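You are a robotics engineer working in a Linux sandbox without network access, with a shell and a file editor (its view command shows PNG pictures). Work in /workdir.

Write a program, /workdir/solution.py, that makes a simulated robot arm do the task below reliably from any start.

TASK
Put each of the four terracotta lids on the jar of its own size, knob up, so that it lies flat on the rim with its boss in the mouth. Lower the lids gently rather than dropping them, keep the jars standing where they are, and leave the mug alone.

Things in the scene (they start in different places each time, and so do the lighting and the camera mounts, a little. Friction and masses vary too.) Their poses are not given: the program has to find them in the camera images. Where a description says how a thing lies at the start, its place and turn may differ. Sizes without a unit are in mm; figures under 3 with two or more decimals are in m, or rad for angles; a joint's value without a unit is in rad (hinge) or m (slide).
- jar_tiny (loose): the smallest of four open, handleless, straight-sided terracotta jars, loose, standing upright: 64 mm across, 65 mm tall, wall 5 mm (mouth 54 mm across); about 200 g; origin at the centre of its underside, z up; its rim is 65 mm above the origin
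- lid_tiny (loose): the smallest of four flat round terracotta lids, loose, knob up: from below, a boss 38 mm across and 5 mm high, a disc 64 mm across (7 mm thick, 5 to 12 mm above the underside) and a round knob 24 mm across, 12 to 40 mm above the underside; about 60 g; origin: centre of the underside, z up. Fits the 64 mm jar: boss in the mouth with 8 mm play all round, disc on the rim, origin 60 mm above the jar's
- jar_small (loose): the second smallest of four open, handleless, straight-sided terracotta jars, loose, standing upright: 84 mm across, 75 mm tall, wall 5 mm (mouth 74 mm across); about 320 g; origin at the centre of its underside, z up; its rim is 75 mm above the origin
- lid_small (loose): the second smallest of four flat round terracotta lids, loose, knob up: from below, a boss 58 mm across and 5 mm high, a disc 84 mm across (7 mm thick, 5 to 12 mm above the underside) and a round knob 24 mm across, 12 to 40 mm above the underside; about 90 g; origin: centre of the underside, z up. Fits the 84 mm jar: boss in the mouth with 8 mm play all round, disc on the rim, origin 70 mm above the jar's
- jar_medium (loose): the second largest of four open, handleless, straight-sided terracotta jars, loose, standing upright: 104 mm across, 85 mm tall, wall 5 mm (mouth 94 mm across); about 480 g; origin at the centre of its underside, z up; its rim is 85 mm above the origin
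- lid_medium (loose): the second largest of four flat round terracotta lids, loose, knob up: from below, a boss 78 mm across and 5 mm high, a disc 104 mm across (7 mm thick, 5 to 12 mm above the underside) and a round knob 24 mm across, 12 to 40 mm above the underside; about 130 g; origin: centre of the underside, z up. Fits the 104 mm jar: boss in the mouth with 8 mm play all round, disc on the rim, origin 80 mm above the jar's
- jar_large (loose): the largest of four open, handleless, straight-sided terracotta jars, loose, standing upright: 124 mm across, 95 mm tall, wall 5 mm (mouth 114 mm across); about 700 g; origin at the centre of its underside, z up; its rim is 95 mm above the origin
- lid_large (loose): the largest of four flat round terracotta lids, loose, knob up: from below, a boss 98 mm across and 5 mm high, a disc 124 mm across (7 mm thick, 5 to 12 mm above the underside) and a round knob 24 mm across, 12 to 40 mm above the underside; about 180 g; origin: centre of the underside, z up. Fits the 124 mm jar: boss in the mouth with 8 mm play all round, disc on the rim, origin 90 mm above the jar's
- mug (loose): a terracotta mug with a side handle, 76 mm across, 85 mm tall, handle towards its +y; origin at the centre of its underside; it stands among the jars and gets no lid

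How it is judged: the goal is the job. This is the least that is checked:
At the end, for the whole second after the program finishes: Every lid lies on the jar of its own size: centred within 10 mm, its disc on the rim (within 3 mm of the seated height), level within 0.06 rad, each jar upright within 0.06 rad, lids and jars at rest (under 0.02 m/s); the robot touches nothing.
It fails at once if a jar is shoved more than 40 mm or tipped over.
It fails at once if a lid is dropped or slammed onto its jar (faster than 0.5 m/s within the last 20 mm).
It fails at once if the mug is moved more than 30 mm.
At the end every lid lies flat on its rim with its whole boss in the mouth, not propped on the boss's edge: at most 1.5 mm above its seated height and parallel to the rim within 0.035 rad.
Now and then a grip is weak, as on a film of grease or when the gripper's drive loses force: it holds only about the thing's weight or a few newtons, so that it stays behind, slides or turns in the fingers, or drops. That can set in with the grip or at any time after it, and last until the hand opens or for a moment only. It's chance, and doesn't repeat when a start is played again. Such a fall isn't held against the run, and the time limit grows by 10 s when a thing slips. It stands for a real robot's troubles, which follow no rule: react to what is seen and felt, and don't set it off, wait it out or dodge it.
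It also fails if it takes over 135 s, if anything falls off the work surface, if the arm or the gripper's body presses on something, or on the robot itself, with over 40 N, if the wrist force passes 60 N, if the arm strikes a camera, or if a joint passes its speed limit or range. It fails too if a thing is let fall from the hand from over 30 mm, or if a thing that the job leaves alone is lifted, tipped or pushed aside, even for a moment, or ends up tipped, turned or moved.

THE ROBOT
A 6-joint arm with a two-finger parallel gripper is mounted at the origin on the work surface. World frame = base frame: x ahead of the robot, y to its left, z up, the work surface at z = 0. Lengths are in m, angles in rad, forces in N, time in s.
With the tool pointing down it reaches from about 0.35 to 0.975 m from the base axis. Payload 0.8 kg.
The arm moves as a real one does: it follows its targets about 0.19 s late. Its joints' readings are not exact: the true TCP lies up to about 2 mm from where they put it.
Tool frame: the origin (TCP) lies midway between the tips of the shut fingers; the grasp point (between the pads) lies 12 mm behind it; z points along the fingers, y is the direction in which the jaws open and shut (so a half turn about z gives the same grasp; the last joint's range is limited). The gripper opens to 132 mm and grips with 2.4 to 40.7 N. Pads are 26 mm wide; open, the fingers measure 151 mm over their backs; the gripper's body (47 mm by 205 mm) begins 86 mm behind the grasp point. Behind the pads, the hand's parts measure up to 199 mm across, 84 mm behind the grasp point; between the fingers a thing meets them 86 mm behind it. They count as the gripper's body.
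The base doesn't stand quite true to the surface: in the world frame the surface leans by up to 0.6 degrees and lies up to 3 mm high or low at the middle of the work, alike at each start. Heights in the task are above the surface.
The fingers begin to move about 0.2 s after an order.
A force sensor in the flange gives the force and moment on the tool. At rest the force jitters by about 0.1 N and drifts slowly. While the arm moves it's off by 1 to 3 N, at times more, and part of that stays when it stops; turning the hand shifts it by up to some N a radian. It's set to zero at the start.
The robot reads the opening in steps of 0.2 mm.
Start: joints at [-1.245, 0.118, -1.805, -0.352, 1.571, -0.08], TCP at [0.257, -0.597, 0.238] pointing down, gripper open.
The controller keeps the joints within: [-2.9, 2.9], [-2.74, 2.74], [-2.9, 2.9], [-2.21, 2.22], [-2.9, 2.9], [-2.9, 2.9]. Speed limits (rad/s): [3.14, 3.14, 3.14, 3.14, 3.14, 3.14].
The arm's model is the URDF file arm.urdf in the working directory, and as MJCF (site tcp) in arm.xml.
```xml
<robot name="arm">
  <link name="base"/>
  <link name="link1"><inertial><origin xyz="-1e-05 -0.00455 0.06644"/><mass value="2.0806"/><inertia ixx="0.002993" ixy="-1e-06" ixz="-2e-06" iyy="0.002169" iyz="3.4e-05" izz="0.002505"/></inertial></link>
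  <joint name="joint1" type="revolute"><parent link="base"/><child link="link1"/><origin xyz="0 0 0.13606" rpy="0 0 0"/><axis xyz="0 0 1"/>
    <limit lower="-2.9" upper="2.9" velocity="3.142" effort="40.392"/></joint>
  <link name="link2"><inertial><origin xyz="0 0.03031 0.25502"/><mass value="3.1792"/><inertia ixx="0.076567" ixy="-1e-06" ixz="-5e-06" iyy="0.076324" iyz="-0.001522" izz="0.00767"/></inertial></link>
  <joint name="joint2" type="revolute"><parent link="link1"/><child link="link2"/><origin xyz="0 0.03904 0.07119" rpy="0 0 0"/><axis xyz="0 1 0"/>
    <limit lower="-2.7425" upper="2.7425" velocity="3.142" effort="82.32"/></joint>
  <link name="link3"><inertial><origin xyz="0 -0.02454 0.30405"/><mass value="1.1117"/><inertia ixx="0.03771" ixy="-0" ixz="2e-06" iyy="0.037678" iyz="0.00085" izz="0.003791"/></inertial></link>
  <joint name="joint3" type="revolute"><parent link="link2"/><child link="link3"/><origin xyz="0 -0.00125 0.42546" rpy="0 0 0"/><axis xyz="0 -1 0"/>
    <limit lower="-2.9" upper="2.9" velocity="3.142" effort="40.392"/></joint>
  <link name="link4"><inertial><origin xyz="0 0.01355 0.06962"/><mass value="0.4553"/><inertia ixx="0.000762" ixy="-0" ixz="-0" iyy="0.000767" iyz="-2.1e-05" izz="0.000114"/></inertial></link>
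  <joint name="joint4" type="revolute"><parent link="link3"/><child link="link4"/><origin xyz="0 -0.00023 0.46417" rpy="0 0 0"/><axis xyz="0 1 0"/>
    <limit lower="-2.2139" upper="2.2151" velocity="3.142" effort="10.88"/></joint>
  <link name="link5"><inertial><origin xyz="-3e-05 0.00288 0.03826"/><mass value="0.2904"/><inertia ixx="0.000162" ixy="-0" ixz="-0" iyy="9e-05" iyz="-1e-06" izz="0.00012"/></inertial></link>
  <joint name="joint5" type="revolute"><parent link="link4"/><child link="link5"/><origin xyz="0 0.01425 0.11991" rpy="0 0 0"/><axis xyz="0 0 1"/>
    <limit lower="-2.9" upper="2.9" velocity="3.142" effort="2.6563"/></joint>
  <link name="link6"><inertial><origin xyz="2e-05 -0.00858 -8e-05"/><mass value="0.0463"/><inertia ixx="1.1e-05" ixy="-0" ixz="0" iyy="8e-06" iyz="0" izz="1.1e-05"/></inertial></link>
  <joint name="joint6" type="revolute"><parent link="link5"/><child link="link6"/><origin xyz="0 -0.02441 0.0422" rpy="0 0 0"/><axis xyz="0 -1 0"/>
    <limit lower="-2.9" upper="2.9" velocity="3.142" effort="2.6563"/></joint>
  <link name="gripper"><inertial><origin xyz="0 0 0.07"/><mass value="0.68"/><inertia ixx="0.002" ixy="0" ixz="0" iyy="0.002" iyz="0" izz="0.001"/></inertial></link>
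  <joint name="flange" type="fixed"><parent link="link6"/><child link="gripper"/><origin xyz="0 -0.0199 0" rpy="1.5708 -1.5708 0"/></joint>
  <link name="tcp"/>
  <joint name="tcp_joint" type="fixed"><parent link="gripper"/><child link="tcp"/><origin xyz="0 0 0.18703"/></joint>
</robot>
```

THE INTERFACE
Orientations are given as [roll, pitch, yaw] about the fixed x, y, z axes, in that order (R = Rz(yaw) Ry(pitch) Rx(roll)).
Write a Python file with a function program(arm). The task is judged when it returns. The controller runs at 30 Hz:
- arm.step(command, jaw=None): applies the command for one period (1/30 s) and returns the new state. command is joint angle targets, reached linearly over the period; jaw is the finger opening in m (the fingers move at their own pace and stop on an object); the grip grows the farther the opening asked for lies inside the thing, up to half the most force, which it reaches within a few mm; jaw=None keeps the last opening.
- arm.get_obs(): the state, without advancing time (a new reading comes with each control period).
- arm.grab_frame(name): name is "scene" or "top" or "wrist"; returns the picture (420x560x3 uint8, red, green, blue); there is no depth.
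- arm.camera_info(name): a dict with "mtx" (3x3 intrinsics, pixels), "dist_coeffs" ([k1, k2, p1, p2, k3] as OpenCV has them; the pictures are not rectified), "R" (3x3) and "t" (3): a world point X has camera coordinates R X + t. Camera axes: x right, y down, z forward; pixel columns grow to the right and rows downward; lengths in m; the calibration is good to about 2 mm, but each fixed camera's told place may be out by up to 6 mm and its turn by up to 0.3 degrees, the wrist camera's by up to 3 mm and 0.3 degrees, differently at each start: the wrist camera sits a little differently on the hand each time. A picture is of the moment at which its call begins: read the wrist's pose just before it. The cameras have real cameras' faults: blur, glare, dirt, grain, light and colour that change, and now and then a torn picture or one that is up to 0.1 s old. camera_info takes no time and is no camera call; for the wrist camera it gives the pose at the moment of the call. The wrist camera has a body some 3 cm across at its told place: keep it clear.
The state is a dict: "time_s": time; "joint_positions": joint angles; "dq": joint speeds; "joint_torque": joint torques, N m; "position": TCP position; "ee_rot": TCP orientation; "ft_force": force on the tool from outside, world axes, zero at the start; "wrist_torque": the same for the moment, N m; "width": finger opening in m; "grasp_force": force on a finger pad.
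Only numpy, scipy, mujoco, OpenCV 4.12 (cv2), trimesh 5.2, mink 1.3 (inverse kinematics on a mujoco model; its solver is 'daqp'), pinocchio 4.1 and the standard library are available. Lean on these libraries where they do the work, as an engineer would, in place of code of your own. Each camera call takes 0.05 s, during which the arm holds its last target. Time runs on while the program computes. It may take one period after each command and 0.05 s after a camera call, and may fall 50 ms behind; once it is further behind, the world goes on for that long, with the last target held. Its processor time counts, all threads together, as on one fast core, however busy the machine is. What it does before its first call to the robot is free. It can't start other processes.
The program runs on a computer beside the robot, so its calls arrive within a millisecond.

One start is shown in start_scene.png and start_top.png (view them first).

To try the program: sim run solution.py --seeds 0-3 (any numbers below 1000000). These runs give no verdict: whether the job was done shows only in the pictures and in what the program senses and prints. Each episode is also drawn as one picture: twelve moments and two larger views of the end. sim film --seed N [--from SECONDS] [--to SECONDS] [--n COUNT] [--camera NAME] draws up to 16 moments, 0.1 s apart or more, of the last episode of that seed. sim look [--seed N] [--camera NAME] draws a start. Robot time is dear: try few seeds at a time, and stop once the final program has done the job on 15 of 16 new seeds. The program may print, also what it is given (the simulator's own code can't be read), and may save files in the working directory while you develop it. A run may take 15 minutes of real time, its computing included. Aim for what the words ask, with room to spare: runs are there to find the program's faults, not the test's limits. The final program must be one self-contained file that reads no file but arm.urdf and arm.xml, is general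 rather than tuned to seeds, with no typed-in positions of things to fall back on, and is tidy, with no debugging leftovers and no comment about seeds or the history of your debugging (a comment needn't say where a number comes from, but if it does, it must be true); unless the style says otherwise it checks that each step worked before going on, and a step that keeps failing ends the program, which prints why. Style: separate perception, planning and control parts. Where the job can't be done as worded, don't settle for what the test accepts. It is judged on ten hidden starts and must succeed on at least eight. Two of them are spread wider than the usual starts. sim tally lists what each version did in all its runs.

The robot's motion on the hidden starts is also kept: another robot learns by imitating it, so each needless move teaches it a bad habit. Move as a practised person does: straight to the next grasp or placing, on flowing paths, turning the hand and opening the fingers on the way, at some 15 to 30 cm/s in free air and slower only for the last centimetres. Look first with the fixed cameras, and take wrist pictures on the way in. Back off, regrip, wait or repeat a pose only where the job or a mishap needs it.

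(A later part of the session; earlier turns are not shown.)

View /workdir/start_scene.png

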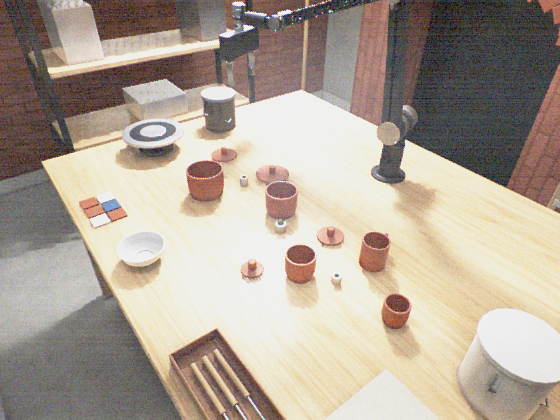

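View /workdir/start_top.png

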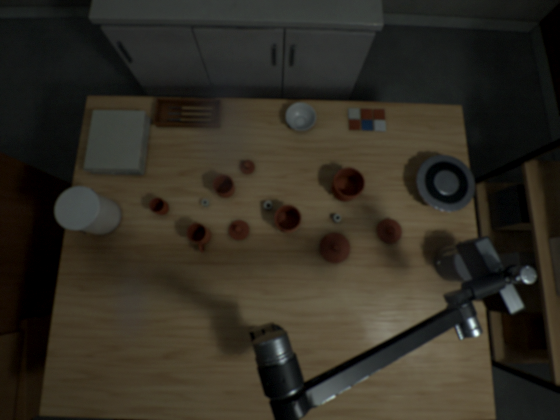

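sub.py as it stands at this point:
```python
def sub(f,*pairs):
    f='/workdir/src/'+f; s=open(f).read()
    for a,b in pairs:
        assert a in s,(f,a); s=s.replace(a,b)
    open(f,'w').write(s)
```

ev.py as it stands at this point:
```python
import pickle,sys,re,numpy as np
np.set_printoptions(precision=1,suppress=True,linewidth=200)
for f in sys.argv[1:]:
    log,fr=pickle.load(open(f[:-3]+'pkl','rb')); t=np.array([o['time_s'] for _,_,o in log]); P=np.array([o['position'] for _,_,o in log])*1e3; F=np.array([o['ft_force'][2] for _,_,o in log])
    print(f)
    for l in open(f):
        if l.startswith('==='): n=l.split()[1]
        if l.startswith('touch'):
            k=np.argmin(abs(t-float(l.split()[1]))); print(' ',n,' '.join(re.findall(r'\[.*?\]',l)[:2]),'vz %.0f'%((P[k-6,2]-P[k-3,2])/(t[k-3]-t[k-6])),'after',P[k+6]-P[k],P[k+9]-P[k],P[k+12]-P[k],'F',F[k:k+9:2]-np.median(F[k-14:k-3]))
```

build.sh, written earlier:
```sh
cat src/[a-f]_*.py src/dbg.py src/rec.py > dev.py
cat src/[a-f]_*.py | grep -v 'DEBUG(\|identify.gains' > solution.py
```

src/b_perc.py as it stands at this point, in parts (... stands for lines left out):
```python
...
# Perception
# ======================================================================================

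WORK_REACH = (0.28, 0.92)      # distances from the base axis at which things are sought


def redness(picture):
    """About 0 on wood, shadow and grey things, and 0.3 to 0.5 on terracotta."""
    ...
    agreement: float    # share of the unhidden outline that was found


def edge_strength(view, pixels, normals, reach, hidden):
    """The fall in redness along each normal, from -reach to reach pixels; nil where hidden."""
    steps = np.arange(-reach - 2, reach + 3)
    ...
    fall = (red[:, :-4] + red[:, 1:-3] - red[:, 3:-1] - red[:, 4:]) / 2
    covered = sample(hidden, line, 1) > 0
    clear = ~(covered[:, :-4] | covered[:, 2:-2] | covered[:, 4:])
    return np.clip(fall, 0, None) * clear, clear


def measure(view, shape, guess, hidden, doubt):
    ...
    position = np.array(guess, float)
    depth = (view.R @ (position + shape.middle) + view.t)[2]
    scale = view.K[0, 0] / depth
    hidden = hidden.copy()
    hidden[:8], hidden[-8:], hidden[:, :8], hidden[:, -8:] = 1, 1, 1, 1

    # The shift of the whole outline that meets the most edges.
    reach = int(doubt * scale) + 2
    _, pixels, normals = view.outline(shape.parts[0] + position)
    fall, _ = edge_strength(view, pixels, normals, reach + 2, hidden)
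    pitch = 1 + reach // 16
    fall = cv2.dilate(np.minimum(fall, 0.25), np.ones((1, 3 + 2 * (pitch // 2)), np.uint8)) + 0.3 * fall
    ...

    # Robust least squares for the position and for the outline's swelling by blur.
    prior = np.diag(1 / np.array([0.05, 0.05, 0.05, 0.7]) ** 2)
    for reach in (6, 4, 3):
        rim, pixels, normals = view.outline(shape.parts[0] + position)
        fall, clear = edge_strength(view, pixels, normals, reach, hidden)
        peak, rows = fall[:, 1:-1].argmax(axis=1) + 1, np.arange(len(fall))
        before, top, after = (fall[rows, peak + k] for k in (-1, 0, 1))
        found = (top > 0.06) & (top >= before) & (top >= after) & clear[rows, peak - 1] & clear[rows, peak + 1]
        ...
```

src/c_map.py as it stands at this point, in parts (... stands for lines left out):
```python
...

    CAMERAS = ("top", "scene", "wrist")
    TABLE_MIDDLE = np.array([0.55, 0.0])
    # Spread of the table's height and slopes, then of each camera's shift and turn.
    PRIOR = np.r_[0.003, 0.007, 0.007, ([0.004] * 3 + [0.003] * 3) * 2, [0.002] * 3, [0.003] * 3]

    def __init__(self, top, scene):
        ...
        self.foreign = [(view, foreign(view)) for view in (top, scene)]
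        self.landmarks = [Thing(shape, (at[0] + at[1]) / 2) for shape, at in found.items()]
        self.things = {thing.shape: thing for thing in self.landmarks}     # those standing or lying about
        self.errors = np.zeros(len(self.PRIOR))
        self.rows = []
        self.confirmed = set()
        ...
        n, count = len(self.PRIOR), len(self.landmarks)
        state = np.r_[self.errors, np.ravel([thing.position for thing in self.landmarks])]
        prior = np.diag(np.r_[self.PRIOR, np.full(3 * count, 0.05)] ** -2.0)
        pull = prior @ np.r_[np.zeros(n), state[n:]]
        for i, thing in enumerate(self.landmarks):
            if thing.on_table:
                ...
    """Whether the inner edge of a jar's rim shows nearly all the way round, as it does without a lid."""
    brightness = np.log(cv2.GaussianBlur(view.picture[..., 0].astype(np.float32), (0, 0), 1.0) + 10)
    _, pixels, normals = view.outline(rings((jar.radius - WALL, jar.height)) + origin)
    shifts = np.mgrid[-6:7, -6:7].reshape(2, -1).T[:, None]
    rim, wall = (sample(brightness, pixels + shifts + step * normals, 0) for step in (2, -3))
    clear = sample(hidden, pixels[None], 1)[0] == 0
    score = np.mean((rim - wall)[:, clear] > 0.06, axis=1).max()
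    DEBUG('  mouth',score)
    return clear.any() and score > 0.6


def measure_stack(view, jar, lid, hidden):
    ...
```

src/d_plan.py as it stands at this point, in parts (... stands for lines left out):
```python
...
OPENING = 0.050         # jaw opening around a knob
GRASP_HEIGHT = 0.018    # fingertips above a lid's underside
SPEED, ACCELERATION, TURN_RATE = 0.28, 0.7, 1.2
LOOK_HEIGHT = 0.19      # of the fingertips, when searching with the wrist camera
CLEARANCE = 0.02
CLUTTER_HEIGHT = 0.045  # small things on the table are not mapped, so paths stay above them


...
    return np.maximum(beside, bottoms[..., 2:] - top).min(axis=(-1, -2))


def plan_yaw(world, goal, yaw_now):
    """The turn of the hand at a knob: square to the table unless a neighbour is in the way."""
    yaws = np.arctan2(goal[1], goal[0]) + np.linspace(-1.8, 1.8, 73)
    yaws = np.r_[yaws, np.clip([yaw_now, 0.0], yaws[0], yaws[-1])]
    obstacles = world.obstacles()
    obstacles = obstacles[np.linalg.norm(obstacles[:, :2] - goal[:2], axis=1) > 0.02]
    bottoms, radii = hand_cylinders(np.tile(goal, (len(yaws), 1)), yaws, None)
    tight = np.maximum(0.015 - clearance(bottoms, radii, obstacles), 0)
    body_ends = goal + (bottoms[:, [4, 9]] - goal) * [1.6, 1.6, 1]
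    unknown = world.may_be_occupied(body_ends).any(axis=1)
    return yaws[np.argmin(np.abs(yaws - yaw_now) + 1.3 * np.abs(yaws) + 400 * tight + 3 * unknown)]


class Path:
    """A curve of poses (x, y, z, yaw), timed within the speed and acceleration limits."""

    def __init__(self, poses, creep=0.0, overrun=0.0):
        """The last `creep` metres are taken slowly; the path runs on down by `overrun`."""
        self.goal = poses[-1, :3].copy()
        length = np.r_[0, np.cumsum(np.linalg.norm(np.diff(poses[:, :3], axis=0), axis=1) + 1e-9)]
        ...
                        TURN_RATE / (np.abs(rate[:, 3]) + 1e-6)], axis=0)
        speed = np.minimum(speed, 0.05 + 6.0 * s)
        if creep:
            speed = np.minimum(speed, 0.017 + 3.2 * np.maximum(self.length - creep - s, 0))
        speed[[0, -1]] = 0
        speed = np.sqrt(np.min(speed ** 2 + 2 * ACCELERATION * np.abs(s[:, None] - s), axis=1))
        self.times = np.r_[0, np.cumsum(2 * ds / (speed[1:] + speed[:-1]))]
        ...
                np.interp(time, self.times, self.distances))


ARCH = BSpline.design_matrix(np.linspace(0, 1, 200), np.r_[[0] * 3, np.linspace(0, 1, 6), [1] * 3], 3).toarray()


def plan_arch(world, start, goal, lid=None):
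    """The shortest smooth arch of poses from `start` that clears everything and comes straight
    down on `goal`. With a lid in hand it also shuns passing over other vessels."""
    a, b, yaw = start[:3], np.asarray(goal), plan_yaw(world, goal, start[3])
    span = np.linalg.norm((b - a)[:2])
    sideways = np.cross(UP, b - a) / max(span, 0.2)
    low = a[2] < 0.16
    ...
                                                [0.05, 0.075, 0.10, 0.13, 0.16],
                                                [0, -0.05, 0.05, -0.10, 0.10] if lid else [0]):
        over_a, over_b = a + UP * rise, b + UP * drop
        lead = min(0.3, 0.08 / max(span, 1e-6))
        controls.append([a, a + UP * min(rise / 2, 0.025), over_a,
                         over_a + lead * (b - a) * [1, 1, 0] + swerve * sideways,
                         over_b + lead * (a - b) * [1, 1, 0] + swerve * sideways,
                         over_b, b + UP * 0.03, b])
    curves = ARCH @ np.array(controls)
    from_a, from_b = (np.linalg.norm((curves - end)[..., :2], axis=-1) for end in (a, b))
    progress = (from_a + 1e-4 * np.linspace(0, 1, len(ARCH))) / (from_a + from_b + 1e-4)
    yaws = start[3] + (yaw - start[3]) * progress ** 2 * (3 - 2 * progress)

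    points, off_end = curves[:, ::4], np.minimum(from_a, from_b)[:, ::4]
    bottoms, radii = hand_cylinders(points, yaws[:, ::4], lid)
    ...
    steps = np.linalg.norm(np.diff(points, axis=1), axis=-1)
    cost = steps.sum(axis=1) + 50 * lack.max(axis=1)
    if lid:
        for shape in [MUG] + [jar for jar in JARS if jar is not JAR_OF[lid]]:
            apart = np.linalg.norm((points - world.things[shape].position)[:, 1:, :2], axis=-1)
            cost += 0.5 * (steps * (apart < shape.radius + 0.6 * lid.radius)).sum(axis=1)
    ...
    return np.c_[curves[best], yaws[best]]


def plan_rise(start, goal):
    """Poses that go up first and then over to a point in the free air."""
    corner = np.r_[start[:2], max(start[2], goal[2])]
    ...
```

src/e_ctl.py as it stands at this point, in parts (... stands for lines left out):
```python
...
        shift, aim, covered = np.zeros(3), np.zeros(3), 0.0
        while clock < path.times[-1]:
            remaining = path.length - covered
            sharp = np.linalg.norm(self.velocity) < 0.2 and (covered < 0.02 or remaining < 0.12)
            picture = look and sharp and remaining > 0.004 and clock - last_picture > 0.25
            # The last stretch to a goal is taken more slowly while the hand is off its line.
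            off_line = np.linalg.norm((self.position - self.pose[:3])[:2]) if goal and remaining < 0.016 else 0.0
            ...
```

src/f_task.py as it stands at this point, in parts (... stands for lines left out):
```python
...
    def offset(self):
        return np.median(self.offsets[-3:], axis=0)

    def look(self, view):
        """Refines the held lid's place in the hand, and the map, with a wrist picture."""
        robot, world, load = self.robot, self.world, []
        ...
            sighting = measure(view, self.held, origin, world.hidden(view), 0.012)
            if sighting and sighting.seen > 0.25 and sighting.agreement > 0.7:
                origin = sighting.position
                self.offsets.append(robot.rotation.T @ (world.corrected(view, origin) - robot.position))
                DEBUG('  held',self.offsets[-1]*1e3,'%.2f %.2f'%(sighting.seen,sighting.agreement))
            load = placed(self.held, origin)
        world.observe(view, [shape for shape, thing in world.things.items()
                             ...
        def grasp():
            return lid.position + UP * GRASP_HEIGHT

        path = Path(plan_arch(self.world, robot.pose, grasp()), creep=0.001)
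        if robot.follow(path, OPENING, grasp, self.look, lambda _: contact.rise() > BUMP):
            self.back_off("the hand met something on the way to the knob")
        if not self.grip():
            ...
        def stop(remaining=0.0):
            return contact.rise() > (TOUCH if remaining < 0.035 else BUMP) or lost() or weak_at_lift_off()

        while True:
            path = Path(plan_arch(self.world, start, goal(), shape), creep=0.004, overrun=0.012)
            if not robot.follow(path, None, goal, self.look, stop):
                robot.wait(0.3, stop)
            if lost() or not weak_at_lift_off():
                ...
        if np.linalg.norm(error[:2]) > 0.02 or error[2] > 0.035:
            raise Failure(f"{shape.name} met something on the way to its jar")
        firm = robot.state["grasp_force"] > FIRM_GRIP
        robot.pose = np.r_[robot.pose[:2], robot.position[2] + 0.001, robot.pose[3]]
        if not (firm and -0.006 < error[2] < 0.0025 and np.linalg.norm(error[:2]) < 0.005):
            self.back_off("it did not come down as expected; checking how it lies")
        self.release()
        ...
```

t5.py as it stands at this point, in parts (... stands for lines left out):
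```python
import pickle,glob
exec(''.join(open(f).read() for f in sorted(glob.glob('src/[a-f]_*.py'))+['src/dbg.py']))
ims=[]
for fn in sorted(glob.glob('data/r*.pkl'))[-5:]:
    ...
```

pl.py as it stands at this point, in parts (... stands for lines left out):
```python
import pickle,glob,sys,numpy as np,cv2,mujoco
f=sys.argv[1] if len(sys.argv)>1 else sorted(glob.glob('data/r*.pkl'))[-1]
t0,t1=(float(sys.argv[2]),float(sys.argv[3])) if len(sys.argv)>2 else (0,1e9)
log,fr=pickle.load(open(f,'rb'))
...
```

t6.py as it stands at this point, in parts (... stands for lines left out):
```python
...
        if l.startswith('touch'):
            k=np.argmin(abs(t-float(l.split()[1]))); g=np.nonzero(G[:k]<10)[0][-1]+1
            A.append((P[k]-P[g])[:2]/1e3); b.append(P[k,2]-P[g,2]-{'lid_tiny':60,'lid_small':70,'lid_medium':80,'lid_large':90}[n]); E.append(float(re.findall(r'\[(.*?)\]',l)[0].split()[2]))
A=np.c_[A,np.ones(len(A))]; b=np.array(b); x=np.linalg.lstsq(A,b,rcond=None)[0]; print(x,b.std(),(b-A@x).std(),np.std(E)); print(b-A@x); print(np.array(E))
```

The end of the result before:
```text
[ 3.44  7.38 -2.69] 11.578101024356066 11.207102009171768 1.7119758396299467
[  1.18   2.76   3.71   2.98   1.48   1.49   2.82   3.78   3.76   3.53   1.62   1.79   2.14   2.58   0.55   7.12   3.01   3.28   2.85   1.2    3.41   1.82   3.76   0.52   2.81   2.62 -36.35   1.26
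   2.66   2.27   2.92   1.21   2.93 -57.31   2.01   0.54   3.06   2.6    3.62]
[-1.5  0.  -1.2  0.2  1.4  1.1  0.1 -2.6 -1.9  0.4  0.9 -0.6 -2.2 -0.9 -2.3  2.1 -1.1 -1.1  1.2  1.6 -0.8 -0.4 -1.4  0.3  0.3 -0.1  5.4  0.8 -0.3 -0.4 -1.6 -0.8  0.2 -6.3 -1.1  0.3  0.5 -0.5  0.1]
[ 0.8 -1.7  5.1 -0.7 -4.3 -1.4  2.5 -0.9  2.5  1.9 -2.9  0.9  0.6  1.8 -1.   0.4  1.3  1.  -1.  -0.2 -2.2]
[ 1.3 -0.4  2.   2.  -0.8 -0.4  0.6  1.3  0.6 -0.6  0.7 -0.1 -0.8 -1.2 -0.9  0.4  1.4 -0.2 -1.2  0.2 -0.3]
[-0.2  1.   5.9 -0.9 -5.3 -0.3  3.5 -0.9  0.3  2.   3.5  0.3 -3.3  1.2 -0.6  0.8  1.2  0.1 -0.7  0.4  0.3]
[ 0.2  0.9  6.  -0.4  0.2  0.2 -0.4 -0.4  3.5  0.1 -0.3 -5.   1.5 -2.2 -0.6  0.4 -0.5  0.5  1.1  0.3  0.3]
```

```bash
cd /workdir; grep -A22 "= lid_tiny" data/r1799221911586.txt | tail -12| cut -c1-120; echo;  grep -A28 "= lid_tiny" data/r1799222050_fe74.txt | cut -c1-120; cat > dump.py <<'E'
import pickle,numpy as np,sys
log,fr=pickle.load(open(sys.argv[1],'rb'))
np.set_printoptions(suppress=True)
for _,_,o in log:
  if float(sys.argv[2])<o['time_s']<float(sys.argv[3]): print('%.2f'%o['time_s'],np.round(o['position']*1e3,1),np.round([o['ee_rot'][0]%(2*np.pi)-np.pi,o['ee_rot'][1]],3),np.round(o['ft_force'],1),np.round(o['wrist_torque'],2),round(o['width']*1e3,1),round(o['grasp_force'],1))
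E
python3 dump.py data/r1799221699468.pkl 14.3 15.3; grep -B22 "touch 14.67" data/r1799221699468.txt | cut -c1-100
```

```text
arch [117.2 125.6] lack 0.0 yaw 0.00
pic 22.12 [707.4   1.   17.6]
  held [-0.8 -1.4 18.1] 0.49 0.96
pic 24.33 [ 593.4 -371.4  115.4]
pic 24.65 [ 599.7 -372.5   93.7]
  see jar_tiny [1.6 0.7 5.3] 0.28 0.89 v55
touch 25.07 [3.4 0.7 5.4] [3.1 1.6 5.6] [-0.5 -0.4 -0.5  0.2 -0.1 -0.3  0.4  0.2 -0.2 -0.3 -0.8 -0.4 -0.1  0.3  2.8  3.4
MISHAP 26.43 it did not come down as expected; checking how it lies
  mouth 0.5795454545454546
  stack [0.5 0.4 3.3 0.6] 1.0 85
  sight 26.43 [ 594.2 -374.4   57.4]
  mouth 0.6333333333333333

===== lid_tiny
arch [132.3 116.9] lack 0.0 yaw 0.00
pic 20.83 [ 573.7 -158.2   83.3]
  see lid_tiny [-2.4  2.5 -0.8] 0.34 1.00 v58
pic 22.35 [702.5  -2.2  83.2]
  see lid_tiny [-0.1 -0.5 -1.6] 0.98 0.98 v196
pic 22.73 [709.5   5.6  38.7]
  see lid_tiny [-0.7 -1.   0. ] 0.59 0.84 v127
grip 23.92 0.023549999999999998 20.340381860733032
arch [117.1 125.3] lack 0.0 yaw 0.00
pic 23.95 [706.9  -4.5  17. ]
  held [-0.5 -1.2 17.7] 0.48 0.91
pic 26.17 [ 594.3 -368.8  112.6]
  see jar_tiny [ -2.6  -0.1 -17.3] 0.44 0.95 v91
pic 26.68 [ 588.5 -383.9   87.1]
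  see jar_tiny [-1.4 -1.2 -1.6] 0.41 0.86 v123
touch 27.70 [4.4 4.7 0.1] [4.1 4.9 0.4] [-0.1 -0.6 -1.  -0.1 -0.6 -0.9 -1.8 -0.8 -0.4 -0.3 -0.5  0.7 -0.1  1.   1.7  2.3
MISHAP 29.00 it did not come down as expected; checking how it lies
  mouth 0.5888888888888889
  stack [1.1 1.3 2.  3. ] 1.0 87
  sight 29.00 [ 593.9 -374.8   57. ]
  mouth 0.5888888888888889
  stack [1.  1.8 2.2 3. ] 0.9885057471264368 87
  sight 29.15 [ 593.9 -374.8   57. ]
end
  mouth 0.6444444444444445
  mouth 0.5057471264367817
  stack [-0.9 -0.6  2.5 -0.9] 0.9875 80
  mouth 0.20270270270270271
14.33 [ 381.1 -279.5  117.3] [-0.003 -0.002] [-1.1 -1.7 -1.6] [-0.12  0.08  0.07] 23.5 20.3
14.37 [ 381.6 -279.4  116.6] [-0.003 -0.003] [-1.4 -1.8 -2.1] [-0.09  0.09  0.08] 23.5 20.3
14.40 [ 382.1 -279.4  116. ] [-0.003 -0.004] [-1.1 -1.8 -1.5] [-0.09  0.1   0.09] 23.5 20.4
14.43 [ 382.7 -279.5  115.6] [-0.003 -0.005] [-1.2 -1.8 -2. ] [-0.09  0.11  0.08] 23.5 20.3
14.47 [ 383.3 -279.7  115.3] [-0.004 -0.006] [-1.3 -2.  -1.8] [-0.1   0.11  0.1 ] 23.5 20.3
14.50 [ 383.9 -280.   115. ] [-0.005 -0.007] [-1.3 -2.1 -1.3] [-0.12  0.09  0.1 ] 23.5 20.3
14.53 [ 384.1 -280.   114.3] [-0.005 -0.008] [-1.5 -1.8 -0.9] [-0.11  0.08  0.1 ] 23.5 20.3
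14.57 [ 383.9 -279.7  113.1] [-0.005 -0.007] [-1.  -1.8 -1.3] [-0.12  0.09  0.09] 23.5 20.3
14.60 [ 383.4 -279.2  111.5] [-0.004 -0.005] [-1.  -2.  -1.7] [-0.09  0.08  0.08] 23.5 20.4
14.63 [ 383.6 -279.3  111. ] [-0.004 -0.007] [-1.9 -1.3  1.3] [0.12 0.27 0.08] 23.5 20.4
14.67 [ 384.4 -279.6  111. ] [-0.004 -0.01 ] [-3.7 -0.2  5.9] [0.43 0.63 0.15] 23.5 20.4
14.70 [ 384.8 -279.9  111. ] [-0.006 -0.011] [-4.2 -0.2  6.5] [0.48 0.67 0.14] 23.5 20.4
14.73 [ 385.1 -280.   111. ] [-0.006 -0.012] [-4.  -0.4  7. ] [0.46 0.63 0.15] 23.5 20.4
14.77 [ 385.1 -280.   111. ] [-0.006 -0.012] [-3.8 -0.9  6.8] [0.4  0.56 0.15] 23.5 20.4
14.80 [ 385.1 -280.   111. ] [-0.006 -0.012] [-2.9 -1.6  5.6] [0.23 0.42 0.12] 23.5 20.4
14.83 [ 385. -280.  111.] [-0.006 -0.012] [-1.2 -3.   4.1] [-0.08  0.05  0.13] 23.5 20.4
14.87 [ 384.7 -279.9  111.1] [-0.006 -0.011] [-0.3 -3.4  3.4] [-0.19 -0.06  0.07] 23.5 20.4
14.90 [ 383.3 -279.3  110.2] [-0.004 -0.005] [-0.9 -2.9  0.3] [-0.13  0.07  0.11] 25.7 0.0
14.93 [ 381.1 -277.9  108.1] [-0.     0.002] [-1.6 -2.2  0.1] [-0.1   0.12  0.09] 30.5 0.0
14.97 [ 379.6 -276.9  106.5] [0.003 0.007] [-1.4 -1.4 -0.5] [-0.06  0.14  0.09] 36.3 0.0
15.00 [ 379.5 -276.8  106.6] [0.003 0.007] [-1.3 -1.6 -0.6] [-0.07  0.13  0.08] 42.4 0.0
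15.03 [ 380.3 -277.4  107.9] [0.001 0.004] [-1.  -1.   0.1] [-0.1   0.08  0.08] 46.2 0.0
15.07 [ 380.9 -277.9  109.4] [-0.001  0.002] [-0.9 -1.8  0.5] [-0.14  0.03  0.07] 48.2 0.0
15.10 [ 380.5 -277.6  110. ] [-0.001  0.002] [-0.9 -1.7  0.1] [-0.16  0.02  0.08] 49.1 0.0
15.18 [ 377.4 -274.7  110.3] [0.006 0.01 ] [-1.9 -1.2 -0.7] [-0.08  0.1   0.08] 49.8 0.0
15.22 [ 377.1 -274.2  112. ] [0.007 0.01 ] [-1.9 -2.3 -0.7] [-0.15  0.05  0.1 ] 49.9 0.0
15.25 [ 376.9 -273.8  114.6] [0.008 0.01 ] [-2.  -1.8 -0.4] [-0.09  0.05  0.07] 49.9 0.0
15.28 [ 376.7 -273.8  118.2] [0.006 0.011] [-1.7 -2.1 -1.4] [-0.13  0.07  0.09] 49.9 0.0
pic 9.23 [359.1 357.5 103.9]
pic 9.52 [341.7 386.9  72.7]
  see lid_large [-0.7  1.5 -1. ] 0.61 0.85 v169
grip 0.023549999999999998 20.351517498493195 [-0.9  1.5  0.4]
arch [150.9 157.6] lack 0.0 yaw 0.00
pic 10.63 [336.  388.4  21.3]
  held [-0.2  0.7 19.7] 0.63 0.98 0.023549999999999998 20.349970757961273
pic 10.92 [332.9 379.4  42.5]
  held [-0.4  0.6 20.4] 0.64 1.00 0.023549999999999998 20.34938246011734
pic 11.57 [311.  310.2 146.7]
  held [-0.7  0.5 20.2] 0.64 1.00 0.023549999999999998 20.349265336990356
pic 12.22 [307.2 130.1 152.4]
  held [-0.7  0.5 20.1] 0.64 1.00 0.023549999999999998 20.3496453166008
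pic 12.87 [313.9 -48.6 147.3]
  held [-0.6  0.5 20.2] 0.64 1.00 0.023549999999999998 20.34967303276062
pic 13.52 [ 343.7 -226.8  151.1]
  held [-0.8  0.6 23.4] 0.36 1.00 0.023549999999999998 20.350580513477325
pic 13.80 [ 365.7 -270.4  139.9]
  held [-1.4  0.4 23.7] 0.24 0.96 0.023549999999999998 20.350323915481567
  see jar_large [-0.3  3.6 -9.7] 0.30 0.77 v125
pic 14.08 [ 376.4 -277.1  123. ]
  held [-1.9  0.4 23.6] 0.18 0.94 0.023549999999999998 20.350055694580078
touch 14.67 True [ 3.6 -2.4  2.1] [-1.8 -1.9 -1.5 -1.8 -1.9 -1.6 -2.1 -1.5 -2.  -1.8 -1.3 -0.9 -1.3
```

```bash
cd /workdir; sed -i 's/^A=np.c_\[A,np.ones(len(A))\]; b=np.array(b);/A=np.c_[A,np.ones(len(A))]; b=np.array(b); k=abs(b)<20; k[15]=0; A=A[k]; b=b[k];/' t6.py; python3 t6.py | head -1; python3 - <<'E'
from sub import sub
sub('b_perc.py',
("def edge_strength(view, pixels, normals, reach, hidden):","def edge_strength(view, pixels, normals, reach, hidden, blur=0.0):"),
("    return np.clip(fall, 0, None) * clear, clear\n","    fall = np.clip(fall, 0, None) * clear\n    if blur > 2:\n        fall = gaussian_filter1d(fall, blur / 4, axis=1, mode=\"constant\") * (1 + blur / 15) * clear\n    return fall, clear\n"),
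("    hidden = hidden.copy()\n","    blur = EXPOSURE * scale * np.linalg.norm((view.R @ view.velocity)[:2])\n    hidden = hidden.copy()\n"),
("reach + 2, hidden)","reach + 2, hidden, blur)"),
("    for reach in (6, 4, 3):\n","    for reach in np.array([6, 4, 3]) + int(blur / 2):\n"),
("        fall, clear = edge_strength(view, pixels, normals, reach, hidden)\n        peak","        fall, clear = edge_strength(view, pixels, normals, reach, hidden, blur)\n        peak"),
("< 1.2)\n","< 1.2 + blur / 15)\n"),
("things are sought\n","things are sought\nEXPOSURE = 0.05                # a moving camera's picture is smeared over about this time\n"))
sub('c_map.py',
("""    # Spread of the table's height and slopes, then of each camera's shift and turn.
    PRIOR = np.r_[0.003, 0.007, 0.007, (""","""    # The table's height and slopes, then each camera's shift and turn: expected values and spreads.
    # The expected slopes were measured from the heights at which lids touch down.
    EXPECTED = np.r_[0.0, 0.001, 0.005, np.zeros(18)]
    PRIOR = np.r_[0.003, 0.003, 0.003, ("""),
("self.errors = np.zeros(len(self.PRIOR))","self.errors = self.EXPECTED.copy()"),("np.r_[np.zeros(n), state[n:]]","np.r_[self.EXPECTED, state[n:]]"),
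("""    shifts = np.mgrid[-6:7, -6:7].reshape(2, -1).T[:, None]
    rim, wall = (sample(brightness, pixels + shifts + step * normals, 0) for step in (2, -3))
""","""    pixels = pixels + np.mgrid[-5:6, -5:6].reshape(2, -1).T[:, None]
    rim, wall = (sample(brightness, pixels + step * normals, 0) for step in (2, -3))
    on_pottery = sample(view.red, pixels + 4 * normals, 0) > 0.6 * sample(view.red, pixels - 3 * normals, 0)
"""),
("""    clear = sample(hidden, pixels[None], 1)[0] == 0
    score = np.mean((rim - wall)[:, clear] > 0.06, axis=1).max()
    DEBUG('  mouth',score)
    return clear.any() and score > 0.6
""","""    clear = sample(hidden, pixels, 1) == 0
    score = (((rim - wall > 0.08) & on_pottery & clear).sum(axis=1) / (clear.sum(axis=1) + 1)).max()
    DEBUG('  mouth',score)
    return score > 0.6
"""))
sub('d_plan.py',
('''def plan_yaw(world, goal, yaw_now):
    """The turn of the hand at a knob: square to the table unless a neighbour is in the way."""
    yaws = np.arctan2(goal[1], goal[0]) + np.linspace(-1.8, 1.8, 73)
    yaws = np.r_[yaws, np.clip([yaw_now, 0.0], yaws[0], yaws[-1])]
''','''def plan_yaw(world, goal, yaw_now, heading, jar_at):
    """The least turn of the hand that keeps it clear of the neighbours at `goal` and lets the wrist
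    camera see past a held lid when it arrives along `heading` at the jar."""
    azimuths = [np.arctan2(point[1], point[0]) for point in (goal, jar_at)]
    yaws = np.linspace(max(azimuths) - WRIST_RANGE, min(azimuths) + WRIST_RANGE, 90)
    yaws = np.r_[yaws, np.clip(yaw_now, yaws[0], yaws[-1])]
    askew = np.arccos(np.cos(yaws - np.arctan2(heading[1], heading[0])))
    blind = np.maximum(askew - 1.1, 0) * (np.linalg.norm(heading[:2]) > 0.015)
'''),
("1.3 * np.abs(yaws) +","3 * blind +"),
("CLEARANCE = 0.02\n","WRIST_RANGE = 2.5       # how far the hand may be turned from facing away from the base\nCLEARANCE = 0.02\n"),
("def plan_arch(world, start, goal, lid=None):","def plan_arch(world, start, goal, yaw, lid=None):"),
("    a, b, yaw = start[:3], np.asarray(goal), plan_yaw(world, goal, start[3])\n","    a, b = start[:3], np.asarray(goal)\n"),
("""    progress = (from_a + 1e-4 * np.linspace(0, 1, len(ARCH))) / (from_a + from_b + 1e-4)
""","""    progress = np.clip(np.linspace(-0.15, 1.3, len(ARCH)), 0, 1)
"""),
("    yaws = start[3] + (yaw - start[3]) * progress ** 2 * (3 - 2 * progress)\n","    yaws = np.broadcast_to(start[3] + (yaw - start[3]) * progress ** 2 * (3 - 2 * progress), from_a.shape)\n"),
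("            speed = np.minimum(speed, 0.017 + 3.2 * np.maximum(self.length - creep - s, 0))\n",
 "            speed = np.minimum(speed, np.interp(self.length - s, *np.transpose(creep)))\n"),
("creep=0.0, overrun=0.0):\n        \"\"\"The last `creep` metres are taken slowly; the path runs on down by `overrun`.\"\"\"","creep=None, overrun=0.0):\n        \"\"\"`creep` limits the speed near the end; the path then runs on down by `overrun`.\"\"\""),
("LOOK_HEIGHT =","# Speed limits near the end of a path, as (distance left, speed).\nCREEP_TO_KNOB = [(0.0, 0.025), (0.03, 0.11), (0.09, SPEED)]\nCREEP_TO_JAR = [(0.004, 0.017), (0.025, 0.08), (0.07, 0.12), (0.13, SPEED)]\nLOOK_HEIGHT ="),
("""        lead = min(0.3, 0.08 / max(span, 1e-6))
""","""        lead = min(0.3, 0.11 / max(span, 1e-6))
"""),
("""        for shape in [MUG] + [jar""","""        for shape in [MUG] + [jar"""))
sub('e_ctl.py',
("np.linalg.norm(self.velocity) < 0.2 and (covered < 0.02 or remaining < 0.12)","np.linalg.norm(self.velocity) < 0.17 and (covered < 0.01 or remaining < 0.12)"),
("clock - last_picture > 0.25","clock - last_picture > 0.22"))
sub('f_task.py',
("        path = Path(plan_arch(self.world, robot.pose, grasp()), creep=0.001)\n","""        jar_at = self.world.things[JAR_OF[shape]].position
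        yaw = plan_yaw(self.world, grasp(), robot.pose[3], jar_at - lid.position, jar_at)
        path = Path(plan_arch(self.world, robot.pose, grasp(), yaw), CREEP_TO_KNOB)
"""),
("""        while True:
            path = Path(plan_arch(self.world, start, goal(), shape), creep=0.004, overrun=0.012)
""","""        path = Path(plan_carry(self.world, start, goal(), shape), CREEP_TO_JAR, overrun=0.012)
        while True:
"""),
("robot.position[2] + 0.001,","robot.position[2] + 0.004,"),
("-0.006 < error[2] < 0.0025 and np.linalg.norm(error[:2]) < 0.005","-0.008 < error[2] < 0.0028 and np.linalg.norm(error[:2]) < 0.006"),
("""                self.offsets.append(robot.rotation.T @ (world.corrected(view, origin) - robot.position))
                DEBUG('  held',self.offsets[-1]*1e3,""","""                self.note_offset(robot.rotation.T @ (world.corrected(view, origin) - robot.position),
                                 robot.rotation.T @ sighting.covariance @ robot.rotation)
                DEBUG('  held',robot.rotation.T @ (world.corrected(view, origin) - robot.position)*1e3,self.offsets[-1]*1e3,"""),
("    def look(self, view):",'''    def note_offset(self, seen, covariance):
        """The lid's depth in the hand is known better than a picture shows it, unless it has slid."""
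        slid = seen[2] - self.offset[2]
        if slid > 0.002 + np.sqrt(covariance[2, 2]):
            self.offsets = [seen]
        else:
            self.offsets.append(seen - slid * covariance[2] / covariance[2, 2])

    def look(self, view):'''))
sub('d_plan.py',("def plan_rise(",'''def plan_carry(world, start, goal, lid):
    """An arch with a lid in hand, which arrives with the wrist camera facing the jar."""
    poses = plan_arch(world, start, goal, start[3], lid)
    apart = np.linalg.norm(poses[:, :2] - goal[:2], axis=1)
    heading = goal - poses[np.argmax(apart < 0.05), :3]
    poses[:, 3] += (plan_yaw(world, goal, start[3], heading, goal) - start[3]) * TURN
    return poses


def plan_rise('''),
("""    progress = np.clip(np.linspace(-0.15, 1.3, len(ARCH)), 0, 1)
    yaws = np.broadcast_to(start[3] + (yaw - start[3]) * progress ** 2 * (3 - 2 * progress), from_a.shape)
""","""    yaws = np.broadcast_to(start[3] + (yaw - start[3]) * TURN, from_a.shape)
"""),
(".toarray()\n",".toarray()\nTURN = ARCH @ [0, 0, 0.05, 0.35, 0.85, 1, 1, 1]     # share of the hand's turn done along an arch\n"))
E
cat > t7.py <<'E'
import pickle,glob
exec(''.join(open(f).read() for f in sorted(glob.glob('src/[a-f]_*.py'))+['src/dbg.py']))
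res={0:[],1:[]}
for fn in sorted(glob.glob('data/r*.pkl')):
    log,fr=pickle.load(open(fn,'rb'))
    V=[View(n,*[(f,i) for m,o,i,f in fr if m==n][0]) for n in ('top','scene')]; W=World(*V)
    ts=np.array([o['time_s'] for _,_,o in log]); ps=np.array([o['position'] for _,_,o in log]); vs=np.gradient(ps,ts,axis=0); ws=np.array([o['width'] for _,_,o in log])
    for n,o,i,f in fr:
        if n!='wrist' or np.linalg.norm([np.interp(o['time_s'],ts,c) for c in vs.T])>0.06: continue
        v=View(n,f,i); R=Rotation.from_euler('xyz',o['ee_rot']).as_matrix(); v.hand=[p@R.T+o['position'] for p in hand_parts(o['width'])]
        for s in JARS:
            P=W.things[s].position; capped=(np.linalg.norm((ps-P)[:,:2],axis=1)<0.01)[(ts<=o['time_s'])&(ws<0.03)].any()
            if not v.sees(P+UP*s.height,-20) or (o['width']<.03 and np.linalg.norm((o['position']-P)[:2])<.13): continue
            shows_mouth(v,s,P,cv2.dilate(v.draw(v.hand),None,iterations=4)); res[int(capped)].append(round(float(LOG[-1].split()[-1]),2))
for k in res: print(k,sorted(res[k]))
E
python3 t7.py; sh build.sh; sim run dev.py --seeds 8-11 | grep -v drawn; python3 ev.py $(ls data/r*_*.txt | tail -4); python3 pl.py $(ls data/r*_*.pkl | tail -1) 0 26; grep -h "see jar\|touch" $(ls data/r*_*.txt | tail -4) | cut -c1-60
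```

View /workdir/a.png

```text
[ 1.46  4.99 -0.24] 1.9224473852358197 0.1441862735323983 1.7119758396299467
0 [0.0, 0.0, 0.0, 0.55, 0.59, 0.59, 0.62, 0.62, 0.62, 0.64, 0.66, 0.66, 0.67, 0.73, 0.73, 0.77, 0.84, 0.88, 0.91, 0.92, 0.94, 0.96, 0.96]
1 [0.0, 0.0, 0.0, 0.0, 0.0, 0.0, 0.0, 0.0, 0.0, 0.0, 0.0, 0.01, 0.01, 0.02, 0.02, 0.02, 0.03, 0.03, 0.03, 0.04, 0.04, 0.04, 0.04, 0.04, 0.05, 0.05, 0.05, 0.06, 0.06, 0.06, 0.07, 0.07, 0.07, 0.1, 0.1, 0.11, 0.11, 0.11, 0.11, 0.12, 0.12, 0.12, 0.12, 0.12, 0.13, 0.13, 0.13, 0.13, 0.14, 0.14, 0.14, 0.14, 0.14, 0.15, 0.15, 0.16, 0.16, 0.17, 0.19, 0.2, 0.2, 0.22, 0.25, 0.26, 0.29, 0.3, 0.3, 0.31, 0.31, 0.35, 0.37, 0.41]
seed 8: ran (40.37 s, 0.6 s of it while the program computed)
  peaks (forces smoothed over 0.04 s; joint_speed as a share of its limit): {'wrist_N': 2.84, 'joint_speed': 0.46}
  printed:
    lid_large: it slipped out of the fingers
    final lid_tiny [ 0.3 -1.7] [ 0.5 -0.5]
    final lid_small [ 0.8 -0.5] [0.3 0.1]
    final lid_medium [0.1 0.2] [-0.  -0.1]
    final lid_large [2.1 2.3] [-0.9 -0.7]
    All four lids are on their jars.
    data/r1799222289_d5f5.pkl
seed 9: ran (39.41 s, 0.33 s of it while the program computed)
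  peaks (forces smoothed over 0.04 s; joint_speed as a share of its limit): {'wrist_N': 5.24, 'joint_speed': 0.32}
  printed:
    final lid_tiny [1.5 0.5] [0.4 0.2]
    final lid_small [1.  1.2] [0.8 0.2]
    final lid_medium [2.8 2.3] [-0.8 -1.1]
    final lid_large [3. 1.] [-0.4 -0.8]
    All four lids are on their jars.
    data/r1799222289_b983.pkl
seed 10: ran (37.43 s, 0.33 s of it while the program computed)
  peaks (forces smoothed over 0.04 s; joint_speed as a share of its limit): {'wrist_N': 3.59, 'joint_speed': 0.48}
  printed:
    final lid_tiny [3.4 0.7] [0.5 0.4]
    final lid_small [ 2.9 -1.4] [-0.3  0.3]
    final lid_medium [-2.7 -6.4] [3.9 5.6]
    final lid_large [1.3 2.5] [-1.3 -0.6]
    All four lids are on their jars.
    data/r1799222289_6e41.pkl
seed 11: ran (41.92 s, 0.32 s of it while the program computed)
  peaks (forces smoothed over 0.04 s; joint_speed as a share of its limit): {'wrist_N': 4.11, 'joint_speed': 0.45}
  printed:
    final lid_tiny [ 1.8 -2.4] [-1.7  0.6]
    final lid_small [ 4.  -1.6] [-1.9 -0.3]
    final lid_medium [2. 3.] [-1.2 -2.4]
    final lid_large [2.6 1.4] [-0.8  0.3]
    All four lids are on their jars.
    data/r1799222289_2801.pkl
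4 run
data/r1799222289_2801.txt
  lid_tiny [ 0.5 -1.4 -0.3] [-0.1 -0.9 -0.2] vz 15 after [ 0.1 -0.1  0.1] [-3.6  2.7 -3.3] [-2.9  3.   0.5] F [3.9 4.4 3.8 3.2 0.9]
  lid_large [0.7 0.  0.1] [0.2 0.1 0.5] vz 19 after [ 0.3 -0.   0. ] [-1.8  0.3 -1.9] [-2.3  0.4  0.2] F [2.7 2.  2.  2.2 2.1]
  lid_medium [ 1.3  0.7 -0.1] [ 0.5  0.1 -0.1] vz 18 after [-0.5 -0.3 -0. ] [-4.  -2.4 -2.4] [-3.5 -2.2  1.3] F [4.3 4.2 2.5 2.7 1.4]
  lid_small [ 1.7 -1.  -1. ] [ 1.2 -0.8 -0.9] vz 17 after [ 0.1 -0.1  0. ] [-1.8  3.5 -2.3] [-3.9  3.  -2.4] F [3.3 3.4 3.5 3.6 2.3]
data/r1799222289_6e41.txt
  lid_medium [ 1.7  0.5 -0.5] [ 1.   0.4 -0.4] vz 12 after [ 0.2 -0.  -0. ] [-2.1 -3.7 -2.4] [-2.9 -4.7 -0.8] F [3.8 3.4 3.4 4.1 2. ]
  lid_large [1.6 0.8 0. ] [0.8 0.4 0.1] vz 16 after [-0.9 -0.6  0. ] [-3.7 -2.1 -1.3] [-4.1 -2.4  1.2] F [4.4 4.  2.6 2.3 1.7]
  lid_small [ 1.5 -0.4  0.2] [ 0.6 -0.3  0.2] vz 18 after [-0.  0.  0.] [-2.8  3.2 -2. ] [-4.   3.5 -0. ] F [2.6 2.9 2.6 3.3 1. ]
  lid_tiny [ 3.7  3.5 -0.5] [ 3.2  3.6 -0.5] vz 10 after [ 0.  -0.1  0. ] [-2.9  1.9 -3.8] [-4.2 -1.7 -0.9] F [2.8 3.  3.2 3.3 0.8]
data/r1799222289_b983.txt
  lid_small [ 1.2  0.9 -1.1] [ 0.2  0.5 -1.1] vz 17 after [-0.9 -0.3 -0. ] [-4.5 -1.1 -1.8] [-4.2 -1.2  1.4] F [2.6 2.4 1.9 2.2 0.6]
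  lid_large [1.7 0.2 0. ] [1.  0.1 0.1] vz 19 after [ 0.2  0.1 -0. ] [-3.6  0.7 -3.8] [-2.9  0.9  0.4] F [2.6 3.  2.6 2.7 1.1]
  lid_tiny [ 2.   1.2 -0.5] [ 1.1  0.7 -0.4] vz 12 after [-1.2 -1.2 -0. ] [-5.2 -3.7 -2.7] [-4.6 -3.1  1.2] F [ 6.5  5.6  2.6  1.8 -1. ]
  lid_medium [ 1.3  1.  -0.6] [ 0.7  0.5 -0.5] vz 14 after [0.1 0.1 0. ] [-4.  -2.8 -4.2] [-2.1 -1.7 -0.4] F [3.5 3.3 3.1 4.1 2.3]
data/r1799222289_d5f5.txt
  lid_large [1.4 1.  0.1] [0.7 0.6 0.1] vz 15 after [-0.5 -0.3 -0.2] [-4.2 -2.  -2.8] [-3.8 -2.   1.1] F [3.2 2.5 2.3 3.1 0.6]
  lid_medium [ 0.6  0.1 -0.2] [0.1 0.1 0.3] vz 20 after [ 0.  -0.2 -0. ] [-2.9 -0.3 -1.5] [-3.  -0.2  1.6] F [1.6 1.7 1.5 1.8 0.7]
  lid_small [ 0.8 -0.5  0. ] [ 0.3 -0.5  0.5] vz 21 after [ 0.4  0.1 -0. ] [-3.2  1.1 -2.7] [-2.4  0.9  1.5] F [1.7 2.2 1.8 2.3 0.3]
  lid_tiny [ 0.3 -1.5 -0.4] [-0.3 -1.1 -0.4] vz 18 after [ 0.2 -0.1  0. ] [-2.8  3.3 -4.4] [-1.   2.7 -1.4] F [1.2 2.7 2.4 2.6 0.8]
  see jar_small [-0.4  2.8  1.6] 0.90 0.90 v65
  see jar_small [ 1.5  1.4 -3.8] 0.73 0.73 v89
  see jar_small [ 0.6  1.3 -0.3] 0.74 0.77 v75
  see jar_small [-0.   1.2 -0.8] 0.70 0.83 v39
touch 8.88 [ 0.5 -1.4 -0.3] [-0.1 -0.9 -0.2] [ 0.3  0.1 -0.1
  see jar_small [-0.1  0.2  0.1] 0.56 0.82 v63
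  see jar_large [-1.6 -2.4 -0.8] 0.49 0.96 v98
  see jar_large [-1.6 -1.7 13.6] 0.27 0.89 v114
touch 14.82 [0.7 0.  0.1] [0.2 0.1 0.5] [-1.3 -1.5 -1.9 -1.3
  see jar_medium [ -7.5  -4.1 -22.9] 0.49 0.83 v99
touch 21.18 [ 1.3  0.7 -0.1] [ 0.5  0.1 -0.1] [-0.8 -0.4 -0.
touch 29.78 [ 1.7 -1.  -1. ] [ 1.2 -0.8 -0.9] [ 0.1  0.3 -0.
  see jar_medium [ -5.1  -3.2 -34.8] 0.24 0.76 v114
touch 8.08 [ 1.7  0.5 -0.5] [ 1.   0.4 -0.4] [-1.4 -1.2 -1.2
  see jar_large [-1.5 -3.2 -8.2] 0.48 0.98 v126
touch 14.38 [1.6 0.8 0. ] [0.8 0.4 0.1] [-1.6 -1.6 -1.9 -1.5
  see jar_small [  0.6   1.1 -12.8] 0.56 0.76 v161
  see jar_small [-0.1  2.8  0.9] 0.47 0.79 v122
  see jar_small [ -3.3   2.  -10.8] 0.52 0.94 v154
  see jar_tiny [ 0.7 -3.5 -6.4] 0.34 1.00 v154
  see jar_small [ -0.4   1.9 -10.1] 0.37 0.87 v92
  see jar_tiny [ 0.9  0.7 -1. ] 0.42 1.00 v92
  see jar_tiny [0.8 0.9 0.7] 0.38 1.00 v46
touch 20.77 [ 1.5 -0.4  0.2] [ 0.6 -0.3  0.2] [-0.9 -0.9 -0.
  see jar_tiny [1.1 1.3 0.1] 0.69 1.00 v58
  see jar_tiny [1.1 1.4 1.7] 0.51 0.96 v76
  see jar_tiny [0.7 0.8 3.6] 0.33 0.97 v58
  see jar_tiny [ 1.1 -0.5  8.4] 0.30 0.77 v22
touch 27.33 [ 3.7  3.5 -0.5] [ 3.2  3.6 -0.5] [-0.5 -1.  -0.
  see jar_small [-0.4 -6.5 -2. ] 0.37 0.77 v118
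  see jar_small [-0.3 -2.3 -1. ] 0.24 0.88 v64
  see jar_tiny [-4.1  0.2 -4.3] 0.60 0.77 v64
  see jar_small [ 1.6 -0.1  7.5] 0.22 0.77 v30
  see jar_tiny [-0.7 -0.3  0.7] 0.51 0.78 v30
touch 7.19 [ 1.2  0.9 -1.1] [ 0.2  0.5 -1.1] [-1.3 -1.2 -1.4
  see jar_tiny [-0.1  0.1 -0. ] 0.44 0.77 v43
  see jar_large [-2.3  2.4 -3. ] 0.37 0.70 v153
  see jar_large [-1.2  2.   5.5] 0.32 0.94 v93
touch 13.39 [1.7 0.2 0. ] [1.  0.1 0.1] [-1.5 -1.4 -1.3 -1.8
  see jar_tiny [ 0.9  6.  -1.8] 0.62 0.73 v133
  see jar_tiny [-1.4 -2.6 -8.1] 0.39 0.74 v107
touch 20.91 [ 2.   1.2 -0.5] [ 1.1  0.7 -0.4] [-0.8 -0.3 -0.
  see jar_medium [-0.1 -2.1  1.1] 0.50 0.80 v110
  see jar_medium [ 0.3 -0.9  3.5] 0.43 0.97 v86
touch 28.14 [ 1.3  1.  -0.6] [ 0.7  0.5 -0.5] [-1.3 -1.3 -1.
  see jar_tiny [ 0.9 -1.5 -0.4] 0.34 1.00 v4
  see jar_small [-2.5 -2.9 -3.9] 0.30 0.77 v188
  see jar_tiny [ 0.6 -1.1  0.3] 0.50 0.88 v188
  see jar_large [-2.2 -4.4 -0.1] 0.43 0.76 v145
  see jar_medium [-1.7 -4.  -3.1] 0.54 0.79 v145
  see jar_large [-1.2 -1.9 -9.6] 0.33 0.97 v107
  see jar_medium [-1.5 -6.8 -6. ] 0.39 0.80 v107
  see jar_medium [-1.3 -4.1 -1.2] 0.31 0.82 v53
  see jar_medium [-0.9 -4.1 -2.8] 0.26 0.77 v48
touch 12.62 [1.4 1.  0.1] [0.7 0.6 0.1] [-2.1 -1.5 -1.5 -1.4
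  see jar_medium [-0.8 -4.8 -5.1] 0.30 0.96 v49
  see jar_medium [  1.8   0.3 -17. ] 0.34 0.84 v151
  see jar_medium [ 3.4 -2.8  2.1] 0.46 0.82 v163
  see jar_medium [ 0.2 -1.7  0.5] 0.32 0.85 v93
touch 18.98 [ 0.6  0.1 -0.2] [0.1 0.1 0.3] [-1.3 -0.8 -0.4 -
  see jar_small [-2.6 -2.6 -6.3] 0.28 0.76 v157
  see jar_small [ -2.4  -6.  -11. ] 0.49 0.71 v154
  see jar_small [ -4.8  -7.5 -17.9] 0.33 0.79 v112
touch 25.25 [ 0.8 -0.5  0. ] [ 0.3 -0.5  0.5] [-1.  -0.7  0.
  see jar_tiny [ 0.6  0.2 -4.3] 0.62 0.78 v164
  see jar_tiny [ 0.9  0.8 -0.2] 0.49 0.85 v152
  see jar_tiny [1.6 0.3 1.9] 0.62 1.00 v59
  see jar_tiny [ 0.6  0.3 -4.7] 0.50 1.00 v96
  see jar_tiny [ 0.8  0.1 -0.4] 0.33 0.94 v46
touch 31.13 [ 0.3 -1.5 -0.4] [-0.3 -1.1 -0.4] [-0.6 -0.4 -0.
```

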